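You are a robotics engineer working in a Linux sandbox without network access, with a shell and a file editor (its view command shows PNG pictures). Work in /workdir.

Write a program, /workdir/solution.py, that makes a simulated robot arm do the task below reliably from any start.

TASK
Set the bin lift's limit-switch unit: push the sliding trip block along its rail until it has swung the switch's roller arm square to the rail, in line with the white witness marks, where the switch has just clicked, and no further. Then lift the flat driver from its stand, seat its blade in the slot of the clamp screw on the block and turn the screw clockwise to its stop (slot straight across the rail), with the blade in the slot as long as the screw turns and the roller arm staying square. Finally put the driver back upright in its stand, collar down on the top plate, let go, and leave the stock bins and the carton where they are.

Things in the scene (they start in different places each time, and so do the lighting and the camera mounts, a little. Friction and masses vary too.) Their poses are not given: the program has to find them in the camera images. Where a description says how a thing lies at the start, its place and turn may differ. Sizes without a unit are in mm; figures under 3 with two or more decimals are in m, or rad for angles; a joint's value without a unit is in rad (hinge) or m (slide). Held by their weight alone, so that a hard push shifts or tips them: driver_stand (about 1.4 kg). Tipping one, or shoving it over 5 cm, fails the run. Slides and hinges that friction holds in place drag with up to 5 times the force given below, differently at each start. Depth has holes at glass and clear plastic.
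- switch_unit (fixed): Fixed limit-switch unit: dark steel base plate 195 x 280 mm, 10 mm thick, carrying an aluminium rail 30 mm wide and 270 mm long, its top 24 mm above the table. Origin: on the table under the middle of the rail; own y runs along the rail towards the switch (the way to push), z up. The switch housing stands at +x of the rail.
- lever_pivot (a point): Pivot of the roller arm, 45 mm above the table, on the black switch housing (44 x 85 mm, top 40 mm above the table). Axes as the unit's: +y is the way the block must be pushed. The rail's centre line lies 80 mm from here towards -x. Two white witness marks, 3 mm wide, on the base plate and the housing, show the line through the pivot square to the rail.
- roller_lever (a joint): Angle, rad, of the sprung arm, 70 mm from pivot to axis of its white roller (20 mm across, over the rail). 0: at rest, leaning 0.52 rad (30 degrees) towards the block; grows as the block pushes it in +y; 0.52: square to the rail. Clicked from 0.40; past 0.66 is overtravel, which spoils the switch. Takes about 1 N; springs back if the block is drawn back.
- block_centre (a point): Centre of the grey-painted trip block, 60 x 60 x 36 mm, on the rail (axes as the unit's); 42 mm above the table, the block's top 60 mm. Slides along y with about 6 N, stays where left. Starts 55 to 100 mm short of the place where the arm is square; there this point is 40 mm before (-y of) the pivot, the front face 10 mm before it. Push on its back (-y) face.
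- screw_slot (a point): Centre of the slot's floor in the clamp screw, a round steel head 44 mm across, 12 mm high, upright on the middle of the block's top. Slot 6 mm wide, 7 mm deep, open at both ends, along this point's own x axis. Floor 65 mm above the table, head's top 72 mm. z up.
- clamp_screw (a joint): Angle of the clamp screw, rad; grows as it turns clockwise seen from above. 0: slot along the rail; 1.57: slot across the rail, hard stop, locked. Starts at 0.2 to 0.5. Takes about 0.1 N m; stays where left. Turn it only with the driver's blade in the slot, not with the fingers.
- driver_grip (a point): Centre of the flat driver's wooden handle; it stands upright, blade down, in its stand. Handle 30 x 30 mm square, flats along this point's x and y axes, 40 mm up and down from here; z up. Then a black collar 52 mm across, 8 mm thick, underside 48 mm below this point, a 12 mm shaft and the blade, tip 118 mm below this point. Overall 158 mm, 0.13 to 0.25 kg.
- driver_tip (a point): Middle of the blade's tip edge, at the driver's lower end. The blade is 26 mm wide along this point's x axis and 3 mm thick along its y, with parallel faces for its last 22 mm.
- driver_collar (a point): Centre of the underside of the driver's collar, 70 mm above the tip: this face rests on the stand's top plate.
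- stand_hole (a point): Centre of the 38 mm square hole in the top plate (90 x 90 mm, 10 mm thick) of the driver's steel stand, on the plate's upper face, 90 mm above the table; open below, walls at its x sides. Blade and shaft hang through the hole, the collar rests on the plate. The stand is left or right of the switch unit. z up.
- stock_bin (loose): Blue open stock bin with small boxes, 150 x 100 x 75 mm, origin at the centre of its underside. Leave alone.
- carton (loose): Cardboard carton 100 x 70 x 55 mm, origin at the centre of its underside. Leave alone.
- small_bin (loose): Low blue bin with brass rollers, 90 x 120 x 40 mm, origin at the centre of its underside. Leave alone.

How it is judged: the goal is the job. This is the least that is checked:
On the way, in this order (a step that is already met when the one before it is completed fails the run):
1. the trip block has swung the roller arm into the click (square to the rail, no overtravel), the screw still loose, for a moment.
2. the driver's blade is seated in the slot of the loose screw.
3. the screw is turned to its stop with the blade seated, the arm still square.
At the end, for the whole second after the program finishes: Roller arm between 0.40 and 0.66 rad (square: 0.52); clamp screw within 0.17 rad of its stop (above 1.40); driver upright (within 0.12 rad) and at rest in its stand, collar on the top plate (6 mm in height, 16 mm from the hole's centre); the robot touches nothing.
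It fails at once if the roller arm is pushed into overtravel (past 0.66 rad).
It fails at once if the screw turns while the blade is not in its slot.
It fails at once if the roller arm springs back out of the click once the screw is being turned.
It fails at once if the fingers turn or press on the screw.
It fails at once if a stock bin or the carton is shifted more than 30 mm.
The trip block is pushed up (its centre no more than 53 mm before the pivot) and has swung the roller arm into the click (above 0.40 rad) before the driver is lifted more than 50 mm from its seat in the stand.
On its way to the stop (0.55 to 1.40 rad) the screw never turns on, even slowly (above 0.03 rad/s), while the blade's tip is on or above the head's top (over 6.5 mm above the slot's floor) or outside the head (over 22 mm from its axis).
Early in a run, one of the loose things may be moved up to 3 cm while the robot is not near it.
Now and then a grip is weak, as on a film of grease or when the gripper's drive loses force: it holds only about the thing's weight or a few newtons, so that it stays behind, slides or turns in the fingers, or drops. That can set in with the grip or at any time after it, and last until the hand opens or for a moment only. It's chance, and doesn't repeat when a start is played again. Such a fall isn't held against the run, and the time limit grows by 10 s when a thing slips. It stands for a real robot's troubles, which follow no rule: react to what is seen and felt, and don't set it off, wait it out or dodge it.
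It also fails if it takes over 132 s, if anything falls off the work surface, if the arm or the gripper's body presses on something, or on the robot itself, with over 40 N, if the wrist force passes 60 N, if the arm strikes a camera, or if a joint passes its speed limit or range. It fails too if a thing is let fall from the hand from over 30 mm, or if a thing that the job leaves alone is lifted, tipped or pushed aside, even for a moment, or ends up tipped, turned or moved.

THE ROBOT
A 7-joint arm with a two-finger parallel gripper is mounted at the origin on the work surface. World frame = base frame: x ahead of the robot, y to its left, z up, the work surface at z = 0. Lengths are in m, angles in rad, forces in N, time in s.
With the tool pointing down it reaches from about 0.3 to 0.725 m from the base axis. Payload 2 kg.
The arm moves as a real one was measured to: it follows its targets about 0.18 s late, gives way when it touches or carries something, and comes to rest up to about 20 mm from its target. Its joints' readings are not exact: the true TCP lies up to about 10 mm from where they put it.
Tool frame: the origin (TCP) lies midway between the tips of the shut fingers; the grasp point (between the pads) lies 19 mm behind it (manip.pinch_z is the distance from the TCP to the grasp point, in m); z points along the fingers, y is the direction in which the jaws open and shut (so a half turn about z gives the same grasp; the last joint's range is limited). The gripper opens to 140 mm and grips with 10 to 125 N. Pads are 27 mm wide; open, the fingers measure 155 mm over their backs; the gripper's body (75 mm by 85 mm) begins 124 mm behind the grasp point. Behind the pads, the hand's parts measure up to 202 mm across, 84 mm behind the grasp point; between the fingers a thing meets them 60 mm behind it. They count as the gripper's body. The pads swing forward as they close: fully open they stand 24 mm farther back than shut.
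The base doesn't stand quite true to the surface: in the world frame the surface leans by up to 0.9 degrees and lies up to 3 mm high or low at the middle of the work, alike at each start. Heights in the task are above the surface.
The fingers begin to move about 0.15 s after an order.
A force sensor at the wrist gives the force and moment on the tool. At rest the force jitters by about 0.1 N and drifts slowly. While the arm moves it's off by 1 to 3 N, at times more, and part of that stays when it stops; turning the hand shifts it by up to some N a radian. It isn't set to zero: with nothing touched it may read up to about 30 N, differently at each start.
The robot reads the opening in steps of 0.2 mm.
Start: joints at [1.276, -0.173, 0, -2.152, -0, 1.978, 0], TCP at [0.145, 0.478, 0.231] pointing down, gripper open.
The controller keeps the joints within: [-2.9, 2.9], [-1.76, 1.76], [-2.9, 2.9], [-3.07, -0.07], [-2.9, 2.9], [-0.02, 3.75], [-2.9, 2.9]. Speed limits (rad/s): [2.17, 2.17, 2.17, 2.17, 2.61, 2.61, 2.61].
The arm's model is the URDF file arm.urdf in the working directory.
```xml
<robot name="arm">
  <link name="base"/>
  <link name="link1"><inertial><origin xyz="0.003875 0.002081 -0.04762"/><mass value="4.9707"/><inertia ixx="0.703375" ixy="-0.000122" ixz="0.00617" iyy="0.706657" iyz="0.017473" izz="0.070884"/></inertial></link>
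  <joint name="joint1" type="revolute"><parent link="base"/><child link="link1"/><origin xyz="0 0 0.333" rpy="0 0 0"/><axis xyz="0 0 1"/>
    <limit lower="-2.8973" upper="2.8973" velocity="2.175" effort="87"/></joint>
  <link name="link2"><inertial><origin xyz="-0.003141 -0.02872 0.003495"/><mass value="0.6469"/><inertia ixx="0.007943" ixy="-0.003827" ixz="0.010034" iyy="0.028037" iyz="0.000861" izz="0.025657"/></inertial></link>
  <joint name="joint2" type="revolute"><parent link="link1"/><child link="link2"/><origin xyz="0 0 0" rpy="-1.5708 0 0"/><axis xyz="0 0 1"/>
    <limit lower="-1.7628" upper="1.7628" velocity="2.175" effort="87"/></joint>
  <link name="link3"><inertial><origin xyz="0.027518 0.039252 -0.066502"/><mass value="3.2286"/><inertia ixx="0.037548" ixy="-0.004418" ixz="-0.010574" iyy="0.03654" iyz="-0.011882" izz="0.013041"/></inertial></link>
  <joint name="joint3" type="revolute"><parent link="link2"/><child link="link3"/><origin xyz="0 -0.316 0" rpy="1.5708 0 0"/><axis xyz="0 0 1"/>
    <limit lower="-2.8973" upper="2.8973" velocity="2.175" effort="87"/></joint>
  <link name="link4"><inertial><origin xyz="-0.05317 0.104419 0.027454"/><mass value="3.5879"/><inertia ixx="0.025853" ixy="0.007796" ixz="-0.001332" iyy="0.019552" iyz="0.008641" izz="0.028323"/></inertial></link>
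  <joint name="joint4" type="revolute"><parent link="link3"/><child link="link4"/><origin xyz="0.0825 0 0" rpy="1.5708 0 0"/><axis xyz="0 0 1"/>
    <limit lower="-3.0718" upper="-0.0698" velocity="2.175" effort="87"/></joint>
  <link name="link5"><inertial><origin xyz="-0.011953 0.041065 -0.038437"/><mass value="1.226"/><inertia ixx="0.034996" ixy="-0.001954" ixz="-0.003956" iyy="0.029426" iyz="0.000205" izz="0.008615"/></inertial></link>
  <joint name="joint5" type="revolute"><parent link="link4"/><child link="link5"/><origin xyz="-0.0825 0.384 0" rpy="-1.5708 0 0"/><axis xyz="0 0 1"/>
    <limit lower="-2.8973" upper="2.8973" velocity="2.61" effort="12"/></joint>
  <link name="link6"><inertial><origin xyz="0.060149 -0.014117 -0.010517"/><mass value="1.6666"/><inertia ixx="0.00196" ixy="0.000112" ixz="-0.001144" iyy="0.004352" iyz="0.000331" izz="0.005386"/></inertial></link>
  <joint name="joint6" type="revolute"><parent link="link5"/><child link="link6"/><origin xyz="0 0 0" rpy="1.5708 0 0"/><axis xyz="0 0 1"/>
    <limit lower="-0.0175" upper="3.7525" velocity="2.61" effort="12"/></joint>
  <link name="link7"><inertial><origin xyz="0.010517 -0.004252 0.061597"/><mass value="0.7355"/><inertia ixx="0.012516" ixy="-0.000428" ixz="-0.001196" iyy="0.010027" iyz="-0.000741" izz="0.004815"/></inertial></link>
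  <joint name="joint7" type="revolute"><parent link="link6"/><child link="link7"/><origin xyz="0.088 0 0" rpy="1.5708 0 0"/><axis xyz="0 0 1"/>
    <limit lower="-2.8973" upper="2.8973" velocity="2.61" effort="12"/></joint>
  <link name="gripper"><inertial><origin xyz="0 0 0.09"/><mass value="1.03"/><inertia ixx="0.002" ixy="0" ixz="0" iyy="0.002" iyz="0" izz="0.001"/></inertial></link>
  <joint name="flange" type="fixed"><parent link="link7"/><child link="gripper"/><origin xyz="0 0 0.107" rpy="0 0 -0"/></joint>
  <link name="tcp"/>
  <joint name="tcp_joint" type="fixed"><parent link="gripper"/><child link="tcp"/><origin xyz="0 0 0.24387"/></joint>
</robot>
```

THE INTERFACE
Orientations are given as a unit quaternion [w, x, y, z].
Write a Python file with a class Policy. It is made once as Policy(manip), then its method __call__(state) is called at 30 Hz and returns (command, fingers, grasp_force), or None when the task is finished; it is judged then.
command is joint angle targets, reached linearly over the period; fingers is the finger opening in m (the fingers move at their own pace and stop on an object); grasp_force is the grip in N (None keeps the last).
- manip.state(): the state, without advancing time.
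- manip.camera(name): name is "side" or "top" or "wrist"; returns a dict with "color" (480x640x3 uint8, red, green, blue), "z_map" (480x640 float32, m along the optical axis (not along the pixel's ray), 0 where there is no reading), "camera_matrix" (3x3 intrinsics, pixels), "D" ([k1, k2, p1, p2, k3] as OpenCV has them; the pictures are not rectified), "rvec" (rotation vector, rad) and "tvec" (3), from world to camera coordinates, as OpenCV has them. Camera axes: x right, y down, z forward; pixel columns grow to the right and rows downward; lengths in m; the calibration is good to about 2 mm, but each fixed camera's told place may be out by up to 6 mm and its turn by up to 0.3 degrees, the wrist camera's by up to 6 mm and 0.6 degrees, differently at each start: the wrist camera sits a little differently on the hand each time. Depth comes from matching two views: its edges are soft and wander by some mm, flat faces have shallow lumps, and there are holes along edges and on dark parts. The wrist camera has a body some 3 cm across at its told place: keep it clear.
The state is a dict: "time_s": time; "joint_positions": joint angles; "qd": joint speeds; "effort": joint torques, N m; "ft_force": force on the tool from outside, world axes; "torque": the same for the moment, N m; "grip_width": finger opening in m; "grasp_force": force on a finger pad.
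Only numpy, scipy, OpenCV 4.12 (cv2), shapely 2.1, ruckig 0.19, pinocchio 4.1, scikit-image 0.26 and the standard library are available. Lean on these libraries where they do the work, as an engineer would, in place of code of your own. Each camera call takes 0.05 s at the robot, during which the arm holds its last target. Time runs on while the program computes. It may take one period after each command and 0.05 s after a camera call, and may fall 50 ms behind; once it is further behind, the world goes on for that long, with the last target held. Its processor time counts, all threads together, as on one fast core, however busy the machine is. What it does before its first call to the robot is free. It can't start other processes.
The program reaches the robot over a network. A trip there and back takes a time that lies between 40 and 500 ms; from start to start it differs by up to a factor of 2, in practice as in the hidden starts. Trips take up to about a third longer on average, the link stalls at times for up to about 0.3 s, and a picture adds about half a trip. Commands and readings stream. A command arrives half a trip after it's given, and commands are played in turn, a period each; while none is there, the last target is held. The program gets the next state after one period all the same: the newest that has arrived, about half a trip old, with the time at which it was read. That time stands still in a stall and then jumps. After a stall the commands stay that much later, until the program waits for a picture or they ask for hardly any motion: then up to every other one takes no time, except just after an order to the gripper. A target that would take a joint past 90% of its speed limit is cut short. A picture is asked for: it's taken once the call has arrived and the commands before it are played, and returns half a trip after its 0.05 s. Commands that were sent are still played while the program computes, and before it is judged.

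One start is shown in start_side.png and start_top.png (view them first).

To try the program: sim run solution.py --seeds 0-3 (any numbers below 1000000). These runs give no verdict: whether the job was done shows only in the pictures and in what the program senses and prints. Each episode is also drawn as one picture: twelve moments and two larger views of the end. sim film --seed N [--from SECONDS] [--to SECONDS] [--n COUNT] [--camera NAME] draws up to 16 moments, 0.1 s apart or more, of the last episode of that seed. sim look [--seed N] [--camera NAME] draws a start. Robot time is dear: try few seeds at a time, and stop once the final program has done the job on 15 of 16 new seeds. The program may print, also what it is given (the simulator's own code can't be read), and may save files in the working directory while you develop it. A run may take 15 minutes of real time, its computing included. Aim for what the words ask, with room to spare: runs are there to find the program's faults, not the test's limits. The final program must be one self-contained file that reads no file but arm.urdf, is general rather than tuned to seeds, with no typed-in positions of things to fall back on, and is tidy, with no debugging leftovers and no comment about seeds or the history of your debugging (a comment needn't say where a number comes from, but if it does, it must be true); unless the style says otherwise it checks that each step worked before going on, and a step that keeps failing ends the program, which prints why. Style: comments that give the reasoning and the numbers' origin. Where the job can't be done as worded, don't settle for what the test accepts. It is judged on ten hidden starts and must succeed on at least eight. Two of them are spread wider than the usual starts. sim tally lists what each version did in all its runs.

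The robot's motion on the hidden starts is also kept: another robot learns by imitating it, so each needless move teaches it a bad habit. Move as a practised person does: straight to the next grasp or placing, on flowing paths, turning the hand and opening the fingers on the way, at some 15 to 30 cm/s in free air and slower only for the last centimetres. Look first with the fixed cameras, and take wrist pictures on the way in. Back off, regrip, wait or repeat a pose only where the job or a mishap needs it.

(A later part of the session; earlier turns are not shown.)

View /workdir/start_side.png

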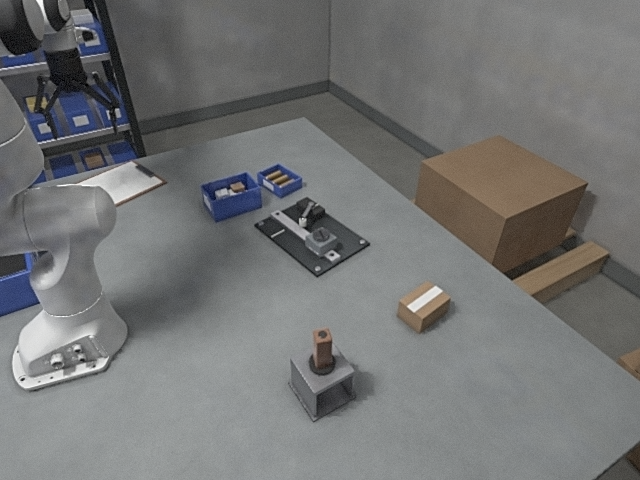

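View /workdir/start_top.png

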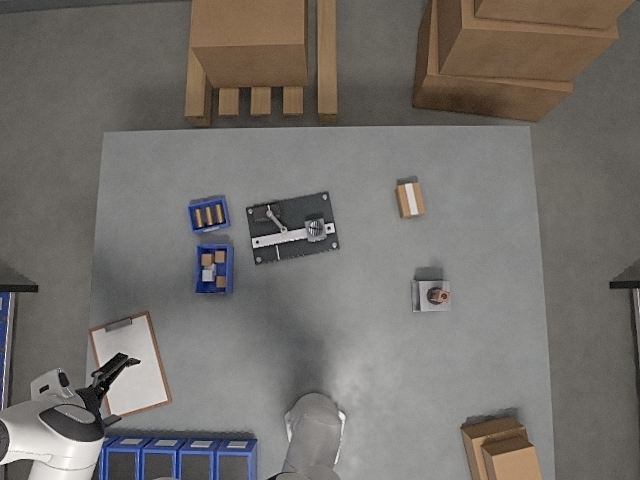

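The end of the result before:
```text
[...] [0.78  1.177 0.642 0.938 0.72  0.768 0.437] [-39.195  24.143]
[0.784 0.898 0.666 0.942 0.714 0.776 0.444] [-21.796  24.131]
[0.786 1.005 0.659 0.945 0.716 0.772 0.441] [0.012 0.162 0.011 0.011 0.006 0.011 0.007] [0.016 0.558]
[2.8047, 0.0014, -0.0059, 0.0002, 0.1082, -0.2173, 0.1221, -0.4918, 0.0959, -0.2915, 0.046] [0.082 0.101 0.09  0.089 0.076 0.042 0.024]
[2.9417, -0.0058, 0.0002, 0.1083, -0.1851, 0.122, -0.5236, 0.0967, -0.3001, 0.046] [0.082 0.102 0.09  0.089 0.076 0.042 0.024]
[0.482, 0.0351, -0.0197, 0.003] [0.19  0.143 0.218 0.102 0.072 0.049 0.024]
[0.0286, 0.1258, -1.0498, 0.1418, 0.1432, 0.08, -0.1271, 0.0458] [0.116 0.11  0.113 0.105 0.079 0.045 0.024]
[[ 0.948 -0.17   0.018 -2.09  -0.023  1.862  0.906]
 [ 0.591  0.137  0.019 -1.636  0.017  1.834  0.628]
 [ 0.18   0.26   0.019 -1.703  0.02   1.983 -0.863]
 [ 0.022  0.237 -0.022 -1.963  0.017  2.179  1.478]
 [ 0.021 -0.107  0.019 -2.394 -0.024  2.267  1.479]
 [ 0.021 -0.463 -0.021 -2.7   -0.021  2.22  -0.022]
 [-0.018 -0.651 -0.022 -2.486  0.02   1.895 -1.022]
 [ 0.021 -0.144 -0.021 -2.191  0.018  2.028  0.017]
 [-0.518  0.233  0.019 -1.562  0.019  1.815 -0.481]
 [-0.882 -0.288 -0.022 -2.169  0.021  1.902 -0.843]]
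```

```bash
cd /workdir; cat > dev/p1_head.py <<'E'
"""Set the limit switch: push the trip block up, lock its screw with the driver, put the driver back.

The fixed cameras say roughly where things are. The blade has only 1.5 mm of room on either side in
the slot, far less than the errors of the camera mounts and the joint readings, so the fine work
rests on wrist pictures that show the driver and its goal together: those errors then cancel.
The job is written as generators that yield once per control period. Units are m, rad, N and s.
"""
from collections import deque, namedtuple

import cv2
import numpy as np
import pinocchio as pin
import ruckig
from scipy import ndimage
from scipy.optimize import least_squares

cv2.setNumThreads(1)  # every thread's time is charged, so more threads gain nothing

MM = 1e-3
PERIOD = 1 / 30
X, Y, Z = np.eye(3)

# Switch unit, in its own frame. From the task's text:
PLATE_TOP, RAIL_TOP, HOUSING_TOP, BLOCK_TOP = 10 * MM, 24 * MM, 40 * MM, 60 * MM
SLOT_FLOOR, HEAD_TOP = 65 * MM, 72 * MM
BLOCK_HALF = 30 * MM
LEVER_LENGTH, LEVER_SQUARE = 70 * MM, 0.52
SCREW_STOP = np.pi / 2
# The pivot's y was measured in wrist pictures; the text puts the set block 40 mm before it.
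PIVOT = np.array([80, 60, 0]) * MM
BLOCK_SET = PIVOT[1] - 40 * MM

# Driver, as heights over the handle's centre, and stand. From the task's text.
HANDLE_TOP, COLLAR_TOP, COLLAR_UNDER, TIP = 40 * MM, -40 * MM, -48 * MM, -118 * MM
HANDLE_HALF, COLLAR_RADIUS = 15 * MM, 26 * MM
STAND_TOP, STAND_HALF = 90 * MM, 45 * MM


class Failure(Exception):
    """A step cannot be made to work; the message says why."""


# ---------------------------------------------------------------- poses

def frame(position=(0, 0, 0), turn=(0, 0, 0)):
    """4 x 4 pose from a position and a rotation vector."""
    pose = np.eye(4)
    pose[:3, :3] = pin.exp3(np.array(turn, float))
    pose[:3, 3] = position
    return pose


def transform(pose, points):
    return points @ pose[:3, :3].T + pose[:3, 3]


def shifted(pose, offset):
    return frame(offset) @ pose


def at_height(pose, height):
    return shifted(pose, (height - pose[2, 3]) * Z)


def heading(pose):
    return np.arctan2(pose[1, 0], pose[0, 0])


def lean(pose):
    return np.arccos(np.clip(pose[2, 2], -1, 1))


def nearest(angle, wanted, symmetry):
    """The angle, give or take whole multiples of the symmetry, that is closest to the wanted one."""
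    return angle + symmetry * np.round((wanted - angle) / symmetry)


inverse = np.linalg.inv
length = np.linalg.norm

E
cat > dev/p2_vision.py <<'E'

# ---------------------------------------------------------------- pictures

GREY, WOOD = 0, 1  # picture channels: brightness, and red minus blue, which only wood-like colours have

# Points on an outline, the outward direction at each, and how the picture changes outwards
# (+1 rises, -1 falls, 0 depends on the light) in the given channel.
Outline = namedtuple("Outline", "points outward change channel")


class View:
    """One picture, with its camera's pose in the frame that the caller works in."""

    ray_cache = {}

    def __init__(self, name, picture):
        self.matrix = np.array(picture["camera_matrix"], float)
        self.distortion = np.array(picture["D"], float)
        self.pose = inverse(frame(np.ravel(picture["tvec"]), np.ravel(picture["rvec"])))
        self.depth = np.asarray(picture["z_map"], np.float32)
        red, green, blue = cv2.split(np.asarray(picture["color"], np.float32))
        self.channels = [cv2.GaussianBlur(c, (0, 0), 0.8) for c in ((red + green + blue) / 3, red - blue)]
        # The wrist camera's pixels are under 1 mm apart on the work: every other one is plenty.
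        step = 2 if name == "wrist" else 1
        if name not in self.ray_cache:
            rows, columns = np.indices(self.depth.shape, np.float32)[:, ::step, ::step]
            rays = cv2.undistortPoints(np.dstack([columns, rows]).reshape(-1, 1, 2), self.matrix, self.distortion)
            self.ray_cache[name] = cv2.convertPointsToHomogeneous(rays)[:, 0]
        depth = self.depth[::step, ::step].ravel()
        self.cloud = (self.ray_cache[name] * depth[:, None])[depth > 0]
        grey, wood = (c[::step, ::step].ravel()[depth > 0] for c in self.channels)
        self.wooden = wood > 0.25 * grey + 4

    def points(self, origin=np.eye(4)):
        """The depth readings as points in the given frame."""
        return transform(inverse(origin) @ self.pose, self.cloud)

    def project(self, points):
        seen = transform(inverse(self.pose), points)
        return cv2.projectPoints(seen, np.zeros(3), np.zeros(3), self.matrix, self.distortion)[0][:, 0]

    def sample(self, channel, pixels):
        return cv2.remap(self.channels[channel], pixels.astype(np.float32), None, cv2.INTER_LINEAR,
                         borderMode=cv2.BORDER_REPLICATE)

    def beyond(self, points):
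        """How far behind each point the camera sees a surface: negative if hidden, NaN if unknown."""
        depth = cv2.remap(self.depth, self.project(points)[None].astype(np.float32), None, cv2.INTER_NEAREST)[0]
        return np.where(depth > 0, depth - transform(inverse(self.pose), points)[:, 2], np.nan)

    def levelling(self, pivot):
        """The turn about the pivot, and the lift, that put the table seen in this picture at z = 0."""
        points = transform(self.pose, self.cloud[::23])
        points = points[(abs(points[:, 2]) < 30 * MM) & (length(points[:, :2] - pivot[:2], axis=1) < 0.45)]
        if len(points) < 100:
            raise Failure("the table is not in the picture")
        terms, heights = np.c_[points[:, :2] - pivot[:2], np.ones(len(points))], points[:, 2]
        # RANSAC. Nothing lies under the table, which tells it from the base plate 10 mm above it.
        picks = np.random.default_rng(0).integers(len(points), size=(200, 3))
        planes = (np.linalg.pinv(terms[picks]) @ heights[picks][..., None])[..., 0]
        above = heights - planes @ terms.T
        plane = planes[np.argmax((abs(above) < 2 * MM).sum(1) - 3 * (above < -5 * MM).sum(1))]
        for _ in range(3):
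            on_table = abs(heights - terms @ plane) < 2.5 * MM
            plane = np.linalg.lstsq(terms[on_table], heights[on_table], rcond=None)[0]
        return frame(pivot - plane[2] * Z, (-plane[1], plane[0], 0)) @ frame(-pivot)

    def visible(self, outline, pose):
        """The part of a placed outline that is in the picture with nothing well in front of it."""
        keep = self.beyond(transform(pose, outline.points)) > -20 * MM
        return outline._replace(points=outline.points[keep], outward=outline.outward[keep])

    def trace(self, outline, pose):
        """Pixels of a placed outline, and the outward unit direction in the picture at each."""
        pixels = self.project(transform(pose, outline.points))
        outward = self.project(transform(pose, outline.points + MM * outline.outward)) - pixels
        return pixels, outward / length(outward, axis=1, keepdims=True)

    def contrast(self, outline, pixels, outward):
        """Change of the picture across the outline at the pixels; positive where it is as expected."""
        step = self.sample(outline.channel, pixels + outward) - self.sample(outline.channel, pixels - outward)
        return step * outline.change if outline.change else abs(step)

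    def search(self, outlines, pose, reach):
        """Slide a pose over the table, up to reach pixels, to where most of its outlines lie on edges."""
        steps = np.arange(-reach, reach + 1, 2)
        shifts = np.dstack(np.meshgrid(steps, steps)).reshape(-1, 1, 2)
        score = np.zeros(len(shifts))
        for outline in (self.visible(o, pose) for o in outlines):
            if len(outline.points):
                pixels, outward = self.trace(outline, pose)
                score += np.clip(self.contrast(outline, pixels + shifts, outward), -20, 20).sum(1)
        distance = transform(inverse(self.pose), pose[:3, 3])[2]
        offset = self.pose[:3, :2] @ shifts[np.argmax(score), 0] * distance / self.matrix[0, 0]
        return shifted(pose, offset * (X + Y))

    def align(self, parts, start, spread, reaches=(4, 2), surface=None):
        """Fit parameters so that outlines lie on the picture's edges.

        parts: (outlines, function from the parameters to their pose) pairs.
        spread: how far each parameter may be expected to lie from its start.
        reaches: how far, in pixels, edges are looked for in each round.
        surface: optional function from the parameters to more residuals, from depth.
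        Returns the parameters and the share of the outlines that ended within a pixel of an edge.
        """
        start = values = np.array(start, float)

        def misses(values):
            placed = np.vstack([transform(place(values), own) for (_, place), own in zip(parts, points)])
            return ((self.project(placed) - edges) * normals).sum(1)

        def residuals(values):
            return np.r_[misses(values) * weights, 0.5 * (values - start) / spread, surface(values) if surface else []]

        for reach in reaches:
            steps = np.arange(-reach, reach + 0.1, 0.25)
            points, matches = [], []
            for outlines, place in parts:
                pose = place(values)
                seen = [o for o in (self.visible(o, pose) for o in outlines if len(o.points)) if len(o.points)]
                points.append(np.vstack([np.empty((0, 3))] + [o.points for o in seen]))
                for outline in seen:
                    pixels, outward = self.trace(outline, pose)
                    profile = self.contrast(outline, pixels + steps[:, None, None] * outward, outward)
                    # The centroid of the peak's upper part places an edge to a fraction of a pixel.
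                    peak = profile.max(0)
                    crest = np.maximum(profile - 0.7 * peak, 1e-6) * (abs(steps[:, None] - steps[profile.argmax(0)]) < 2)
                    offset = steps @ crest / crest.sum(0)
                    matches.append((pixels + offset[:, None] * outward, outward, np.clip((peak - 3) / 15, 0, 1)))
            if not matches:
                return values, 0.0
            edges, normals, weights = (np.concatenate(column) for column in zip(*matches))
            values = least_squares(residuals, values, x_scale=spread, loss="cauchy", f_scale=reach / 4, max_nfev=8,
                                   ftol=1e-3).x
        return values, np.mean((abs(misses(values)) < 1) & (weights > 0.1))


def line(start, end, outward, change, channel=GREY, count=12):
    """A straight outline; its ends are given in mm."""
    return Outline(np.linspace(start, end, count) * MM, np.tile(outward, (count, 1)), change, channel)


def circle(centre, radius, change, channel=GREY, count=24):
    """A level, round outline; its centre and radius are given in mm."""
    angles = np.linspace(0, 2 * np.pi, count, endpoint=False)
    outward = np.c_[np.cos(angles), np.sin(angles), np.zeros(count)]
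    return Outline((centre + radius * outward) * MM, outward, change, channel)


def facing(outline, eye, towards):
    """The part of a rim whose side wall faces the eye, or faces away from it.

    A top rim is only a trustworthy edge where its wall is out of sight: elsewhere the light decides
    whether the wall's top or its foot stands out more.
    """
    keep = (((eye - outline.points) * outline.outward).sum(1) > 0) == towards
    return outline._replace(points=outline.points[keep], outward=outline.outward[keep])


# ---------------------------------------------------------------- finding the switch unit

# Pose of the unit; the block's y on the rail; the screw's angle.
Unit = namedtuple("Unit", "pose block screw")


def find_unit(view):
    """Rough pose of the unit anywhere on the table, from the pattern of its four heights."""
    cell, corner, size = 6 * MM, np.array([0.05, -0.65]), (150, 216)
    points = view.points()
    levels = np.array([-5, 5, 17, 31, 48]) * MM  # bands around table, plate, rail and housing
    counts = np.histogramdd(points, [corner[i] + cell * np.arange(size[i] + 1) for i in (0, 1)] + [levels])[0]
    shares = (counts / np.maximum(counts.sum(2, keepdims=True), 1)).astype(np.float32)
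    half = 34
    grid = np.dstack(np.indices((2 * half + 1,) * 2) - half) * cell / MM
    best = (0, None)
    for yaw in np.radians(np.arange(-180, 180, 5)):
        x, y = np.moveaxis(grid @ frame(turn=yaw * Z)[:2, :2], 2, 0)
        # Plate and housing sizes are the text's; where they lie was measured in wrist pictures.
        level = np.select([(abs(x - 90) < 22) & (abs(y - 72) < 42), (abs(x) < 15) & (abs(y) < 135),
                           (abs(x - 32) < 97) & (abs(y) < 140), (abs(x - 32) < 112) & (abs(y) < 155)], [3, 2, 1, 0], -1)
        pattern = (level[..., None] == np.arange(4)).astype(np.float32)
        _, score, _, (column, row) = cv2.minMaxLoc(cv2.matchTemplate(shares, pattern / pattern.sum(), cv2.TM_CCORR))
        if score > best[0]:
            best = score, frame([*(corner + cell * (np.array([row, column]) + half + 0.5)), 0], yaw * Z)
    if best[0] < 0.45:
        raise Failure("the switch unit is not in the top picture")
    return best[1]


def fixed_outlines(eye):
    """Rail, witness mark, rail screws and corner bolts; the last three as measured in wrist pictures."""
    raised = [line((15 * s, -130, 24), (15 * s, 130, 24), s * X, -1, count=40) for s in (-1, 1)]
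    raised += [line((-12, 135 * s, 24), (12, 135 * s, 24), s * Y, -1, count=8) for s in (-1, 1)]
    raised += [circle((x, y, 14), 8, -1) for x in (-51, 114) for y in (-126, 126)]
    flat = [line((-60, 60 + 1.5 * s, 10.5), (-22, 60 + 1.5 * s, 10.5), s * Y, -1) for s in (-1, 1)]
    flat += [circle((0, y, 24.5), 6, +1) for y in (-118, 118)]
    return [o for o in (facing(o, eye, False) for o in raised) if len(o.points)] + flat


def block_from_depth(view, pose):
    """The block's place on the rail: the 60 mm stretch with the most high and the fewest low readings."""
    x, y, z = view.points(pose).T
    near = (abs(x) < 12 * MM) & (z > PLATE_TOP) & (z < HEAD_TOP + 8 * MM)
    # The roller, up to 57 mm high, counts neither way.
    votes = (z[near] > BLOCK_TOP - 2.5 * MM) * 1.0 - (z[near] < 35 * MM)
    tally, bins = np.histogram(y[near], np.arange(-160, 120) * MM, weights=votes)
    score = ndimage.uniform_filter1d(tally, 60, mode="constant")
    return bins[:-1][score >= score.max() - 1e-9].mean()


def measure_unit(view, guess):
    """Unit, block and screw from a wrist picture; the guess may be 25 mm out."""
    fixed = fixed_outlines(transform(inverse(guess), view.pose[:3, 3]))
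    base = view.search(fixed, guess, 40)

    def unit_at(v):
        return base @ frame((v[0], v[1], 0), v[2] * Z)

    def block_at(v):
        return unit_at(v) @ frame(v[3] * Y)

    def screw_at(v):
        return block_at(v) @ frame(turn=-v[4] * Z)

    rough, _ = view.align([(fixed, unit_at)], np.zeros(3), np.array([5 * MM, 5 * MM, 0.05]), (8, 4))
    rough = np.r_[rough, block_from_depth(view, unit_at(rough))]
    # The slot is the darkest line through the head's centre.
    angles = np.arange(-0.1, 1.75, 0.03)
    along = np.linspace((0, -19 * MM, SLOT_FLOOR), (0, 19 * MM, SLOT_FLOOR), 20)
    probes = np.vstack([transform(screw_at([*rough, a]), along) for a in angles])
    shade = np.ma.array(view.sample(GREY, view.project(probes)[None])[0], mask=~(view.beyond(probes) > -20 * MM))
    shade = ndimage.uniform_filter1d(shade.reshape(len(angles), -1).mean(1).filled(255), 5)
    rough = np.r_[rough, angles[np.argmin(shade)]]

    eye = transform(inverse(block_at(rough)), view.pose[:3, 3])
    block = [line((30 * s, -26, 59), (30 * s, 26, 59), s * X, 0) for s in (-1, 1)]
    block += [line((-26, 30 * s, 59), (26, 30 * s, 59), s * Y, 0) for s in (-1, 1)]
    screw = [line((3 * s, -20, 71), (3 * s, 20, 71), s * X, +1, count=50) for s in (-1, 1)]
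    screw += [circle((0, 0, 71.5), 22, 0, count=48)]
    parts = [(fixed, unit_at), ([facing(o, eye, False) for o in block], block_at), (screw, screw_at)]
    values, matched = view.align(parts, rough, np.array([2 * MM, 2 * MM, 0.02, 3 * MM, 0.1]), (3, 2))
    if matched < 0.4:
        raise Failure("the switch unit is not recognised in the wrist picture")
    return Unit(unit_at(values), values[3], values[4])


def measure_lever(view, unit):
    """The roller arm's angle from its two edges (10 mm apart, 55 mm high in wrist pictures), or None if hidden."""
    edges = [line((-58, 5 * s, 54), (-16, 5 * s, 54), s * Y, -1, count=20) for s in (-1, 1)]
    expected = max(0, LEVER_SQUARE + np.arcsin(np.clip((unit.block - BLOCK_SET) / LEVER_LENGTH, -1, 1)))
    (angle,), matched = view.align([(edges, lambda v: unit.pose @ frame(PIVOT, (LEVER_SQUARE - v[0]) * Z))],
                                   [expected], np.array([0.1]))
    return angle if matched > 0.5 else None


def slot_pose(unit):
    """Centre of the slot's floor, x along the slot."""
    return unit.pose @ frame((0, unit.block, SLOT_FLOOR), (np.pi / 2 - unit.screw) * Z)


# ---------------------------------------------------------------- finding the stand and the driver

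def largest_patch(points, cell):
    """Those of the points that form the largest connected patch, seen from above."""
    if len(points) == 0:
        return points
    cells = tuple(((points[:, :2] - points[:, :2].min(0)) / cell).astype(int).T)
    taken = np.zeros([c.max() + 1 for c in cells], bool)
    taken[cells] = True
    labels = ndimage.label(taken)[0][cells]
    return points[labels == np.bincount(labels).argmax()]


def enclosing_square(points):
    """Centre, turn and mean side of the smallest rectangle round the points, seen from above."""
    centre, sides, degrees = cv2.minAreaRect(points[:, :2].astype(np.float32))
    return centre, np.radians(degrees), np.mean(sides)


def find_stand(top, side):
    """Rough pose of the stand's hole. Its top plate is the only broad surface that high within reach."""
    points = top.points()
    distance = length(points[:, :2], axis=1)
    high = (points[:, 2] > STAND_TOP - 7 * MM) & (points[:, 2] < 0.19)
    plate = largest_patch(points[high & (points[:, 0] > 0.12) & (distance > 0.22) & (distance < 0.85)], 6 * MM)
    if len(plate) < 200:
        raise Failure("the driver's stand is not in the top picture")
    centre, yaw, _ = enclosing_square(plate)
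    # The walls are at the x sides: take the quarter turn at which the cameras least see through them.
    walls = np.array([(x, y, z) for x in (-44, 44) for y in range(-24, 25, 6) for z in range(30, 66, 5)]) * MM
    options = [frame((*centre, STAND_TOP), nearest(yaw + quarter, 0, np.pi) * Z) for quarter in (0, np.pi / 2)]
    return min(options, key=lambda pose: sum((v.beyond(transform(pose, walls)) > 15 * MM).sum() for v in (top, side)))


def measure_stand(view, guess):
    """Pose of the stand's hole from a wrist picture, in which the hand may hide part of the plate."""
    points = view.points(guess)
    plate = largest_patch(points[(abs(points[:, 2]) < 3 * MM) & (length(points[:, :2], axis=1) < 0.12)], 3 * MM)
    if len(plate) < 300:
        raise Failure("the driver's stand is not in the wrist picture")
    centre, yaw, _ = enclosing_square(plate)
    return guess @ frame((*centre, 0), nearest(yaw, 0, np.pi / 2) * Z)


def driver_distance(points):
    """Signed distance of points in the driver's frame from the surface of its handle and collar."""
    def solid(excess):
        return length(np.maximum(excess, 0), axis=1) + np.minimum(excess.max(1), 0)
    handle = solid(abs(points) - (HANDLE_HALF, HANDLE_HALF, HANDLE_TOP))
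    collar = solid(np.c_[length(points[:, :2], axis=1) - COLLAR_RADIUS,
                         abs(points[:, 2] - (COLLAR_TOP + COLLAR_UNDER) / 2) - (COLLAR_TOP - COLLAR_UNDER) / 2])
    return np.minimum(handle, collar)


def driver_outlines(eye):
    """Outlines of the driver seen from above its handle.

    Measured in wrist pictures: a steel cap 18 mm across on the handle, and edges rounded by 3 mm.
    """
    outlines = [circle((0, 0, 40.5), 9, +1, WOOD, 48),
                facing(circle((0, 0, -40.5), 25.8, +1, count=90), eye, False),
                facing(circle((0, 0, -47.5), 25.8, +1, count=90), eye, True)]
    for out, along in ((X, Y), (-X, Y), (Y, X), (-Y, X)):
        ends = [15 * out + s * 10 * along + 37.5 * Z for s in (-1, 1)]
        outlines.append(facing(line(*ends, out, -1, WOOD), eye, False))
    for corner in np.array([(12, 12, 0), (12, -12, 0), (-12, 12, 0), (-12, -12, 0)]):
        across = np.cross(Z, eye - corner * MM)
        across *= np.sign(across @ corner) / length(across)
        if (across * corner).min() >= 0:  # the line of sight grazes this rounded edge
            outlines.append(line(corner + 3 * across - 35 * Z, corner + 3 * across + 35 * Z, across, -1, WOOD, 30))
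    return outlines


def refine_driver(view, guess, spread):
    """Pose of a driver seen from above its handle, from outlines and depth; None if it isn't there."""
    points = view.points(guess)
    points = points[(abs(points[:, 1]) < 10 * MM) & (abs(points[:, 0]) < 40 * MM)]  # clear of the pads
    points = points[abs(driver_distance(points)) < 5 * MM]
    if len(points) < 60:
        return None
    points = points[::len(points) // 200 + 1]

    def place(v):
        return guess @ frame(v[:3], v[3:])

    def surface(v):
        return driver_distance(transform(inverse(frame(v[:3], v[3:])), points)) / (1.5 * MM)

    outlines = driver_outlines(transform(inverse(guess), view.pose[:3, 3]))
    values, matched = view.align([(outlines, place)], np.zeros(6), np.array(spread), (7, 3, 2), surface)
    return place(values) if matched > 0.25 else None


def standing_driver(view, seat):
    """Pose of a driver that should stand at the seat's pose, give or take 35 mm and an eighth of a turn."""
    points = view.points(seat)
    top = largest_patch(points[(abs(points[:, 2] - HANDLE_TOP) < 5 * MM) & (length(points[:, :2], axis=1) < 55 * MM)], 3 * MM)
    if len(top) < 100:
        return None
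    centre, yaw, _ = enclosing_square(top)
    guess = seat @ frame((*centre, np.median(top[:, 2]) - HANDLE_TOP), nearest(yaw, 0, np.pi / 2) * Z)
    return refine_driver(view, guess, [3 * MM] * 3 + [0.03, 0.03, 0.1])


def held_driver(view, hand):
    """Pose of the driver that hangs between the fingers, or None."""
    upright = hand @ frame(turn=np.pi * X)
    points = view.points(upright)
    points = points[(abs(points) < (45 * MM, 9 * MM, 85 * MM)).all(1)]
    if len(points) < 100:
        return None
    # The flat pads leave it free only to slide and pivot in their own plane: fit that to depth first.
    top = points[points[:, 2] > np.percentile(points[:, 2], 90) - 4 * MM]
    points = points[points[:, 2] > top[:, 2].mean() - 85 * MM][::5]

    def place(v):
        return frame((v[0], 0, v[1]), v[2] * Y) @ frame(-HANDLE_TOP * Z)

    fit = least_squares(lambda v: driver_distance(transform(inverse(place(v)), points)), [*top.mean(0)[::2], 0],
                        x_scale=[MM, MM, 0.02], loss="soft_l1", f_scale=MM, max_nfev=15)
    # About the other two axes only the camera's own error, at most 0.6 degrees, is left.
    return refine_driver(view, upright @ place(fit.x), [3 * MM] * 3 + [0.005, 0.05, 0.005])


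def finger_offset(view, hand):
    """How far from where they are the shut fingers appear, in the hand's frame: the camera's error there."""
    points = view.points(hand)
    flank = largest_patch(points[(abs(points - (-13.5 * MM, 0, -25 * MM)) < (12 * MM, 25 * MM, 12 * MM)).all(1)], 2 * MM)
    if len(flank) < 30:
        return np.zeros(3)
    # The camera sees the 27 mm pads from their -x side.
    return np.array([np.median(flank[:, 0]) + 13.5 * MM, np.percentile(flank[:, 1], [5, 95]).mean(), 0])

E
cat > dev/t1.py <<'E'
import pickle,time
exec(open('dev/p1_head.py').read()+open('dev/p2_vision.py').read())
import sys; sys.path.insert(0,'dev'); from base import fk
np.set_printoptions(suppress=True,precision=2,linewidth=180)
def ps(T): return None if T is None else (T[:3,3]*1e3,np.degrees(pin.log3(T[:3,:3])))
for i in range(12):
    d=pickle.load(open(f'data/s{i}.pkl','rb')); t0=time.process_time()
    top,side=View('top',d['top']),View('side',d['side'])
    for v in(top,side): v.pose=v.levelling(np.array([.5,0,0]))@v.pose
    t1=time.process_time();u=find_unit(top);t2=time.process_time(); b=block_from_depth(top,u); st=find_stand(top,side)
    print(i,ps(u),round(b*1e3),ps(st),'%.2f %.2f %.2f'%(t1-t0,t2-t1,time.process_time()-t2))
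    if i==3: U,S=u,st
log,p=pickle.load(open('data/ex1_243.pkl','rb'))
oa=View.align
def al(self,parts,*a,**k):
    v,m=oa(self,parts,*a,**k); print('   matched %.2f'%m,end='')
    if len(v)!=3:
      for os_,pl in parts:
        for o in os_:
            if len(o.points)==0: continue
            o=self.visible(o,pl(v))
            if len(o.points):
                for x in self.project(transform(pl(v),o.points)): cv2.circle(self.dbg,tuple(((x*2+.5)*16).astype(int).tolist()),12,(0,255,0),-1,cv2.LINE_AA,4)
    return v,m
View.align=al; ims={}
for n in range(1,13):
    c=p['wrist%d'%n]; t0=time.process_time(); v=View('wrist',c); v.dbg=cv2.resize(c['color'][...,::-1],None,fx=2,fy=2,interpolation=cv2.INTER_CUBIC); H=fk(c['state']['joint_positions']); C=v.levelling(H[:3,3]); v.pose=C@v.pose; H=C@H; print(n)
    if n<5: print('  fing',finger_offset(v,H)*1e3)
    if n<5 or n>8: u=measure_unit(v,U); print('  unit',ps(u.pose),'raw',ps(inverse(C)@u.pose)[0],u.block*1e3,u.screw,measure_lever(v,u))
    else: s=measure_stand(v,S); print('  stand',ps(s))
    if n in(5,6): print('  drv',ps(standing_driver(v,s@frame(-COLLAR_UNDER*Z))))
    if n>6: D=held_driver(v,H); print('  held tip',ps(frame(turn=np.pi*X)@inverse(H)@D@frame(TIP*Z)))
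    print('  t',time.process_time()-t0); ims[n]=v.dbg
cv2.imwrite('pics/a.png',np.vstack([np.hstack([ims[a][:,100:1060],ims[b][:,100:1060]]) for a,b in((4,6),(10,12))]))
E
python3 dev/t1.py
```

View /workdir/pics/a.png

```text
0 (array([539.,  67.,   0.]), array([ 0.,  0., 10.])) -63 (array([523.52, 375.42,  90.  ]), array([  0.  ,  -0.  , -84.38])) 0.12 0.66 0.05
1 (array([551., 145.,   0.]), array([0., 0., 5.])) -50 (array([365.25, 373.44,  90.  ]), array([ 0.  ,  0.  , 88.36])) 0.09 0.63 0.06
2 (array([551., -29.,   0.]), array([  0.,  -0., -20.])) -42 (array([545.86, 401.12,  90.  ]), array([ 0.  ,  0.  , 73.04])) 0.07 0.67 0.05
3 (array([425.,  13.,   0.]), array([0., 0., 0.])) -54 (array([377.28, 367.91,  90.  ]), array([ 0.  ,  0.  , 78.87])) 0.08 0.65 0.09
4 (array([509.,  97.,   0.]), array([ 0., -0., -5.])) -58 (array([516.18, 458.61,  90.  ]), array([ 0.  ,  0.  , 79.89])) 0.08 0.65 0.11
5 (array([479., -29.,   0.]), array([0., 0., 0.])) -40 (array([ 311.97, -352.04,   90.  ]), array([  0.  ,  -0.  , -15.18])) 0.07 0.62 0.06
6 (array([521., -11.,   0.]), array([ 0.,  0., 15.])) -60 (array([ 444.88, -364.11,   90.  ]), array([ 0.  ,  0.  , 83.67])) 0.10 0.65 0.08
7 (array([587., -41.,   0.]), array([  0.,  -0., -25.])) -58 (array([415.27, 228.99,  90.  ]), array([  0. ,  -0. , -80.9])) 0.08 0.69 0.11
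8 (array([569., 121.,   0.]), array([0., 0., 0.])) -71 (array([ 415.72, -444.22,   90.  ]), array([ 0.  , -0.  , -3.27])) 0.08 0.67 0.08
9 (array([593.,  67.,   0.]), array([ 0., -0., -5.])) -45 (array([ 474.9 , -263.18,   90.  ]), array([ 0.  ,  0.  , 14.32])) 0.08 0.67 0.06
10 (array([515., -89.,   0.]), array([  0.,  -0., -40.])) -66 (array([397.46, 454.58,  90.  ]), array([  0.  ,  -0.  , -77.71])) 0.10 0.63 0.23
11 (array([479., -83.,   0.]), array([  0.,  -0., -20.])) -54 (array([ 380.7 , -431.51,   90.  ]), array([ 0.  ,  0.  , 76.19])) 0.10 0.66 0.12
1
  fing [ 1.24 -0.97  0.  ]
   matched 0.77   matched 0.87   matched 1.00  unit (array([430.75,   9.02,   0.  ]), array([ 0.  , -0.  , -2.39])) raw [434.29   4.13   1.02] -53.69232572623233 0.3423820505868051 -0.002090416362356719
  t 0.32056460899999983
2
  fing [ 1.2  -1.04  0.  ]
   matched 0.64   matched 0.83   matched 1.00  unit (array([431.54,  10.68,   0.  ]), array([ 0.  , -0.  , -2.17])) raw [433.38   8.71   1.25] -53.373655104817466 0.34176847090212065 0.007254715630834275
  t 0.20701211899999983
3
  fing [ 1.3  -1.09  0.  ]
   matched 0.49   matched 0.40   matched 0.00  unit (array([427.23,  13.24,   0.  ]), array([ 0. , -0. , -1.9])) raw [427.89  12.68   1.47] -54.20738046833005 0.09134134071264219 None
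  t 0.22134313699999986
4
  fing [-4.13 -0.59  0.  ]
   matched 0.78   matched 0.82   matched 0.78  unit (array([432.88,  13.65,   0.  ]), array([ 0.  , -0.  , -2.16])) raw [433.59  13.19   2.7 ] -18.81235986341632 0.3377081622618678 0.0034169925969165195
  t 0.23481307900000026
5
  stand (array([383.97, 372.32,  90.  ]), array([ 0.  ,  0.  , 77.41]))
   matched 0.63  drv (array([384.83, 373.8 , 138.32]), array([-0.69,  0.31, 67.19]))
  t 0.1772769589999985
6
  stand (array([384.2 , 373.39,  90.  ]), array([ 0.  ,  0.  , 77.79]))
   matched 0.59  drv (array([385.02, 374.75, 138.35]), array([-0.93, -1.1 , 67.3 ]))
  t 0.202543876
7
  stand (array([380.6 , 374.19,  90.  ]), array([ 0.  ,  0.  , 77.84]))
   matched 0.42  held tip (array([   7.33,    0.94, -101.12]), array([-0.04, -1.88, -0.02]))
  t 0.17707762899999935
8
  stand (array([383.71, 371.75,  90.  ]), array([ 0.,  0., 78.]))
   matched 0.50  held tip (array([   9.9 ,   -1.82, -100.83]), array([-1.06, -2.96, -0.1 ]))
  t 0.1893517720000002
9
   matched 0.63   matched 0.83   matched 0.00  unit (array([432.8 ,  12.02,   0.  ]), array([ 0.  , -0.  , -2.39])) raw [440.52   9.17   3.66] -18.826159968167993 0.3395183643771851 None
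   matched 0.45  held tip (array([   9.  ,    0.7 , -101.07]), array([ 0.63, -2.57,  0.05]))
  t 0.32100635499999974
10
   matched 0.70   matched 0.82   matched 0.00  unit (array([433.2 ,  12.67,   0.  ]), array([ 0.  , -0.  , -2.27])) raw [439.56  10.4    3.77] -18.810351895185637 0.3342025053506328 None
   matched 0.37  held tip (array([   8.74,    1.23, -101.03]), array([ 0.82, -2.42, -0.06]))
  t 0.32836847499999955
11
   matched 0.77   matched 0.81   matched 1.00  unit (array([433.36,  11.57,   0.  ]), array([ 0.  , -0.  , -2.19])) raw [439.01   8.04   3.54] -18.69757149016434 1.342596561205415 -0.0010098371827652532
   matched 0.55  held tip (array([   8.53,   -0.89, -101.23]), array([-0.7 , -2.39, -0.08]))
  t 0.33287601899999864
12
   matched 0.82   matched 0.89   matched 1.00  unit (array([432.06,  10.92,   0.  ]), array([ 0.  , -0.  , -2.24])) raw [435.78   8.18   3.6 ] -18.610127650073288 0.3464287258368921 -0.0013603320884572954
   matched 0.69  held tip (array([  10.38,   -1.07, -101.02]), array([-0.7 , -3.17, -0.73]))
  t 0.3644930389999992
```

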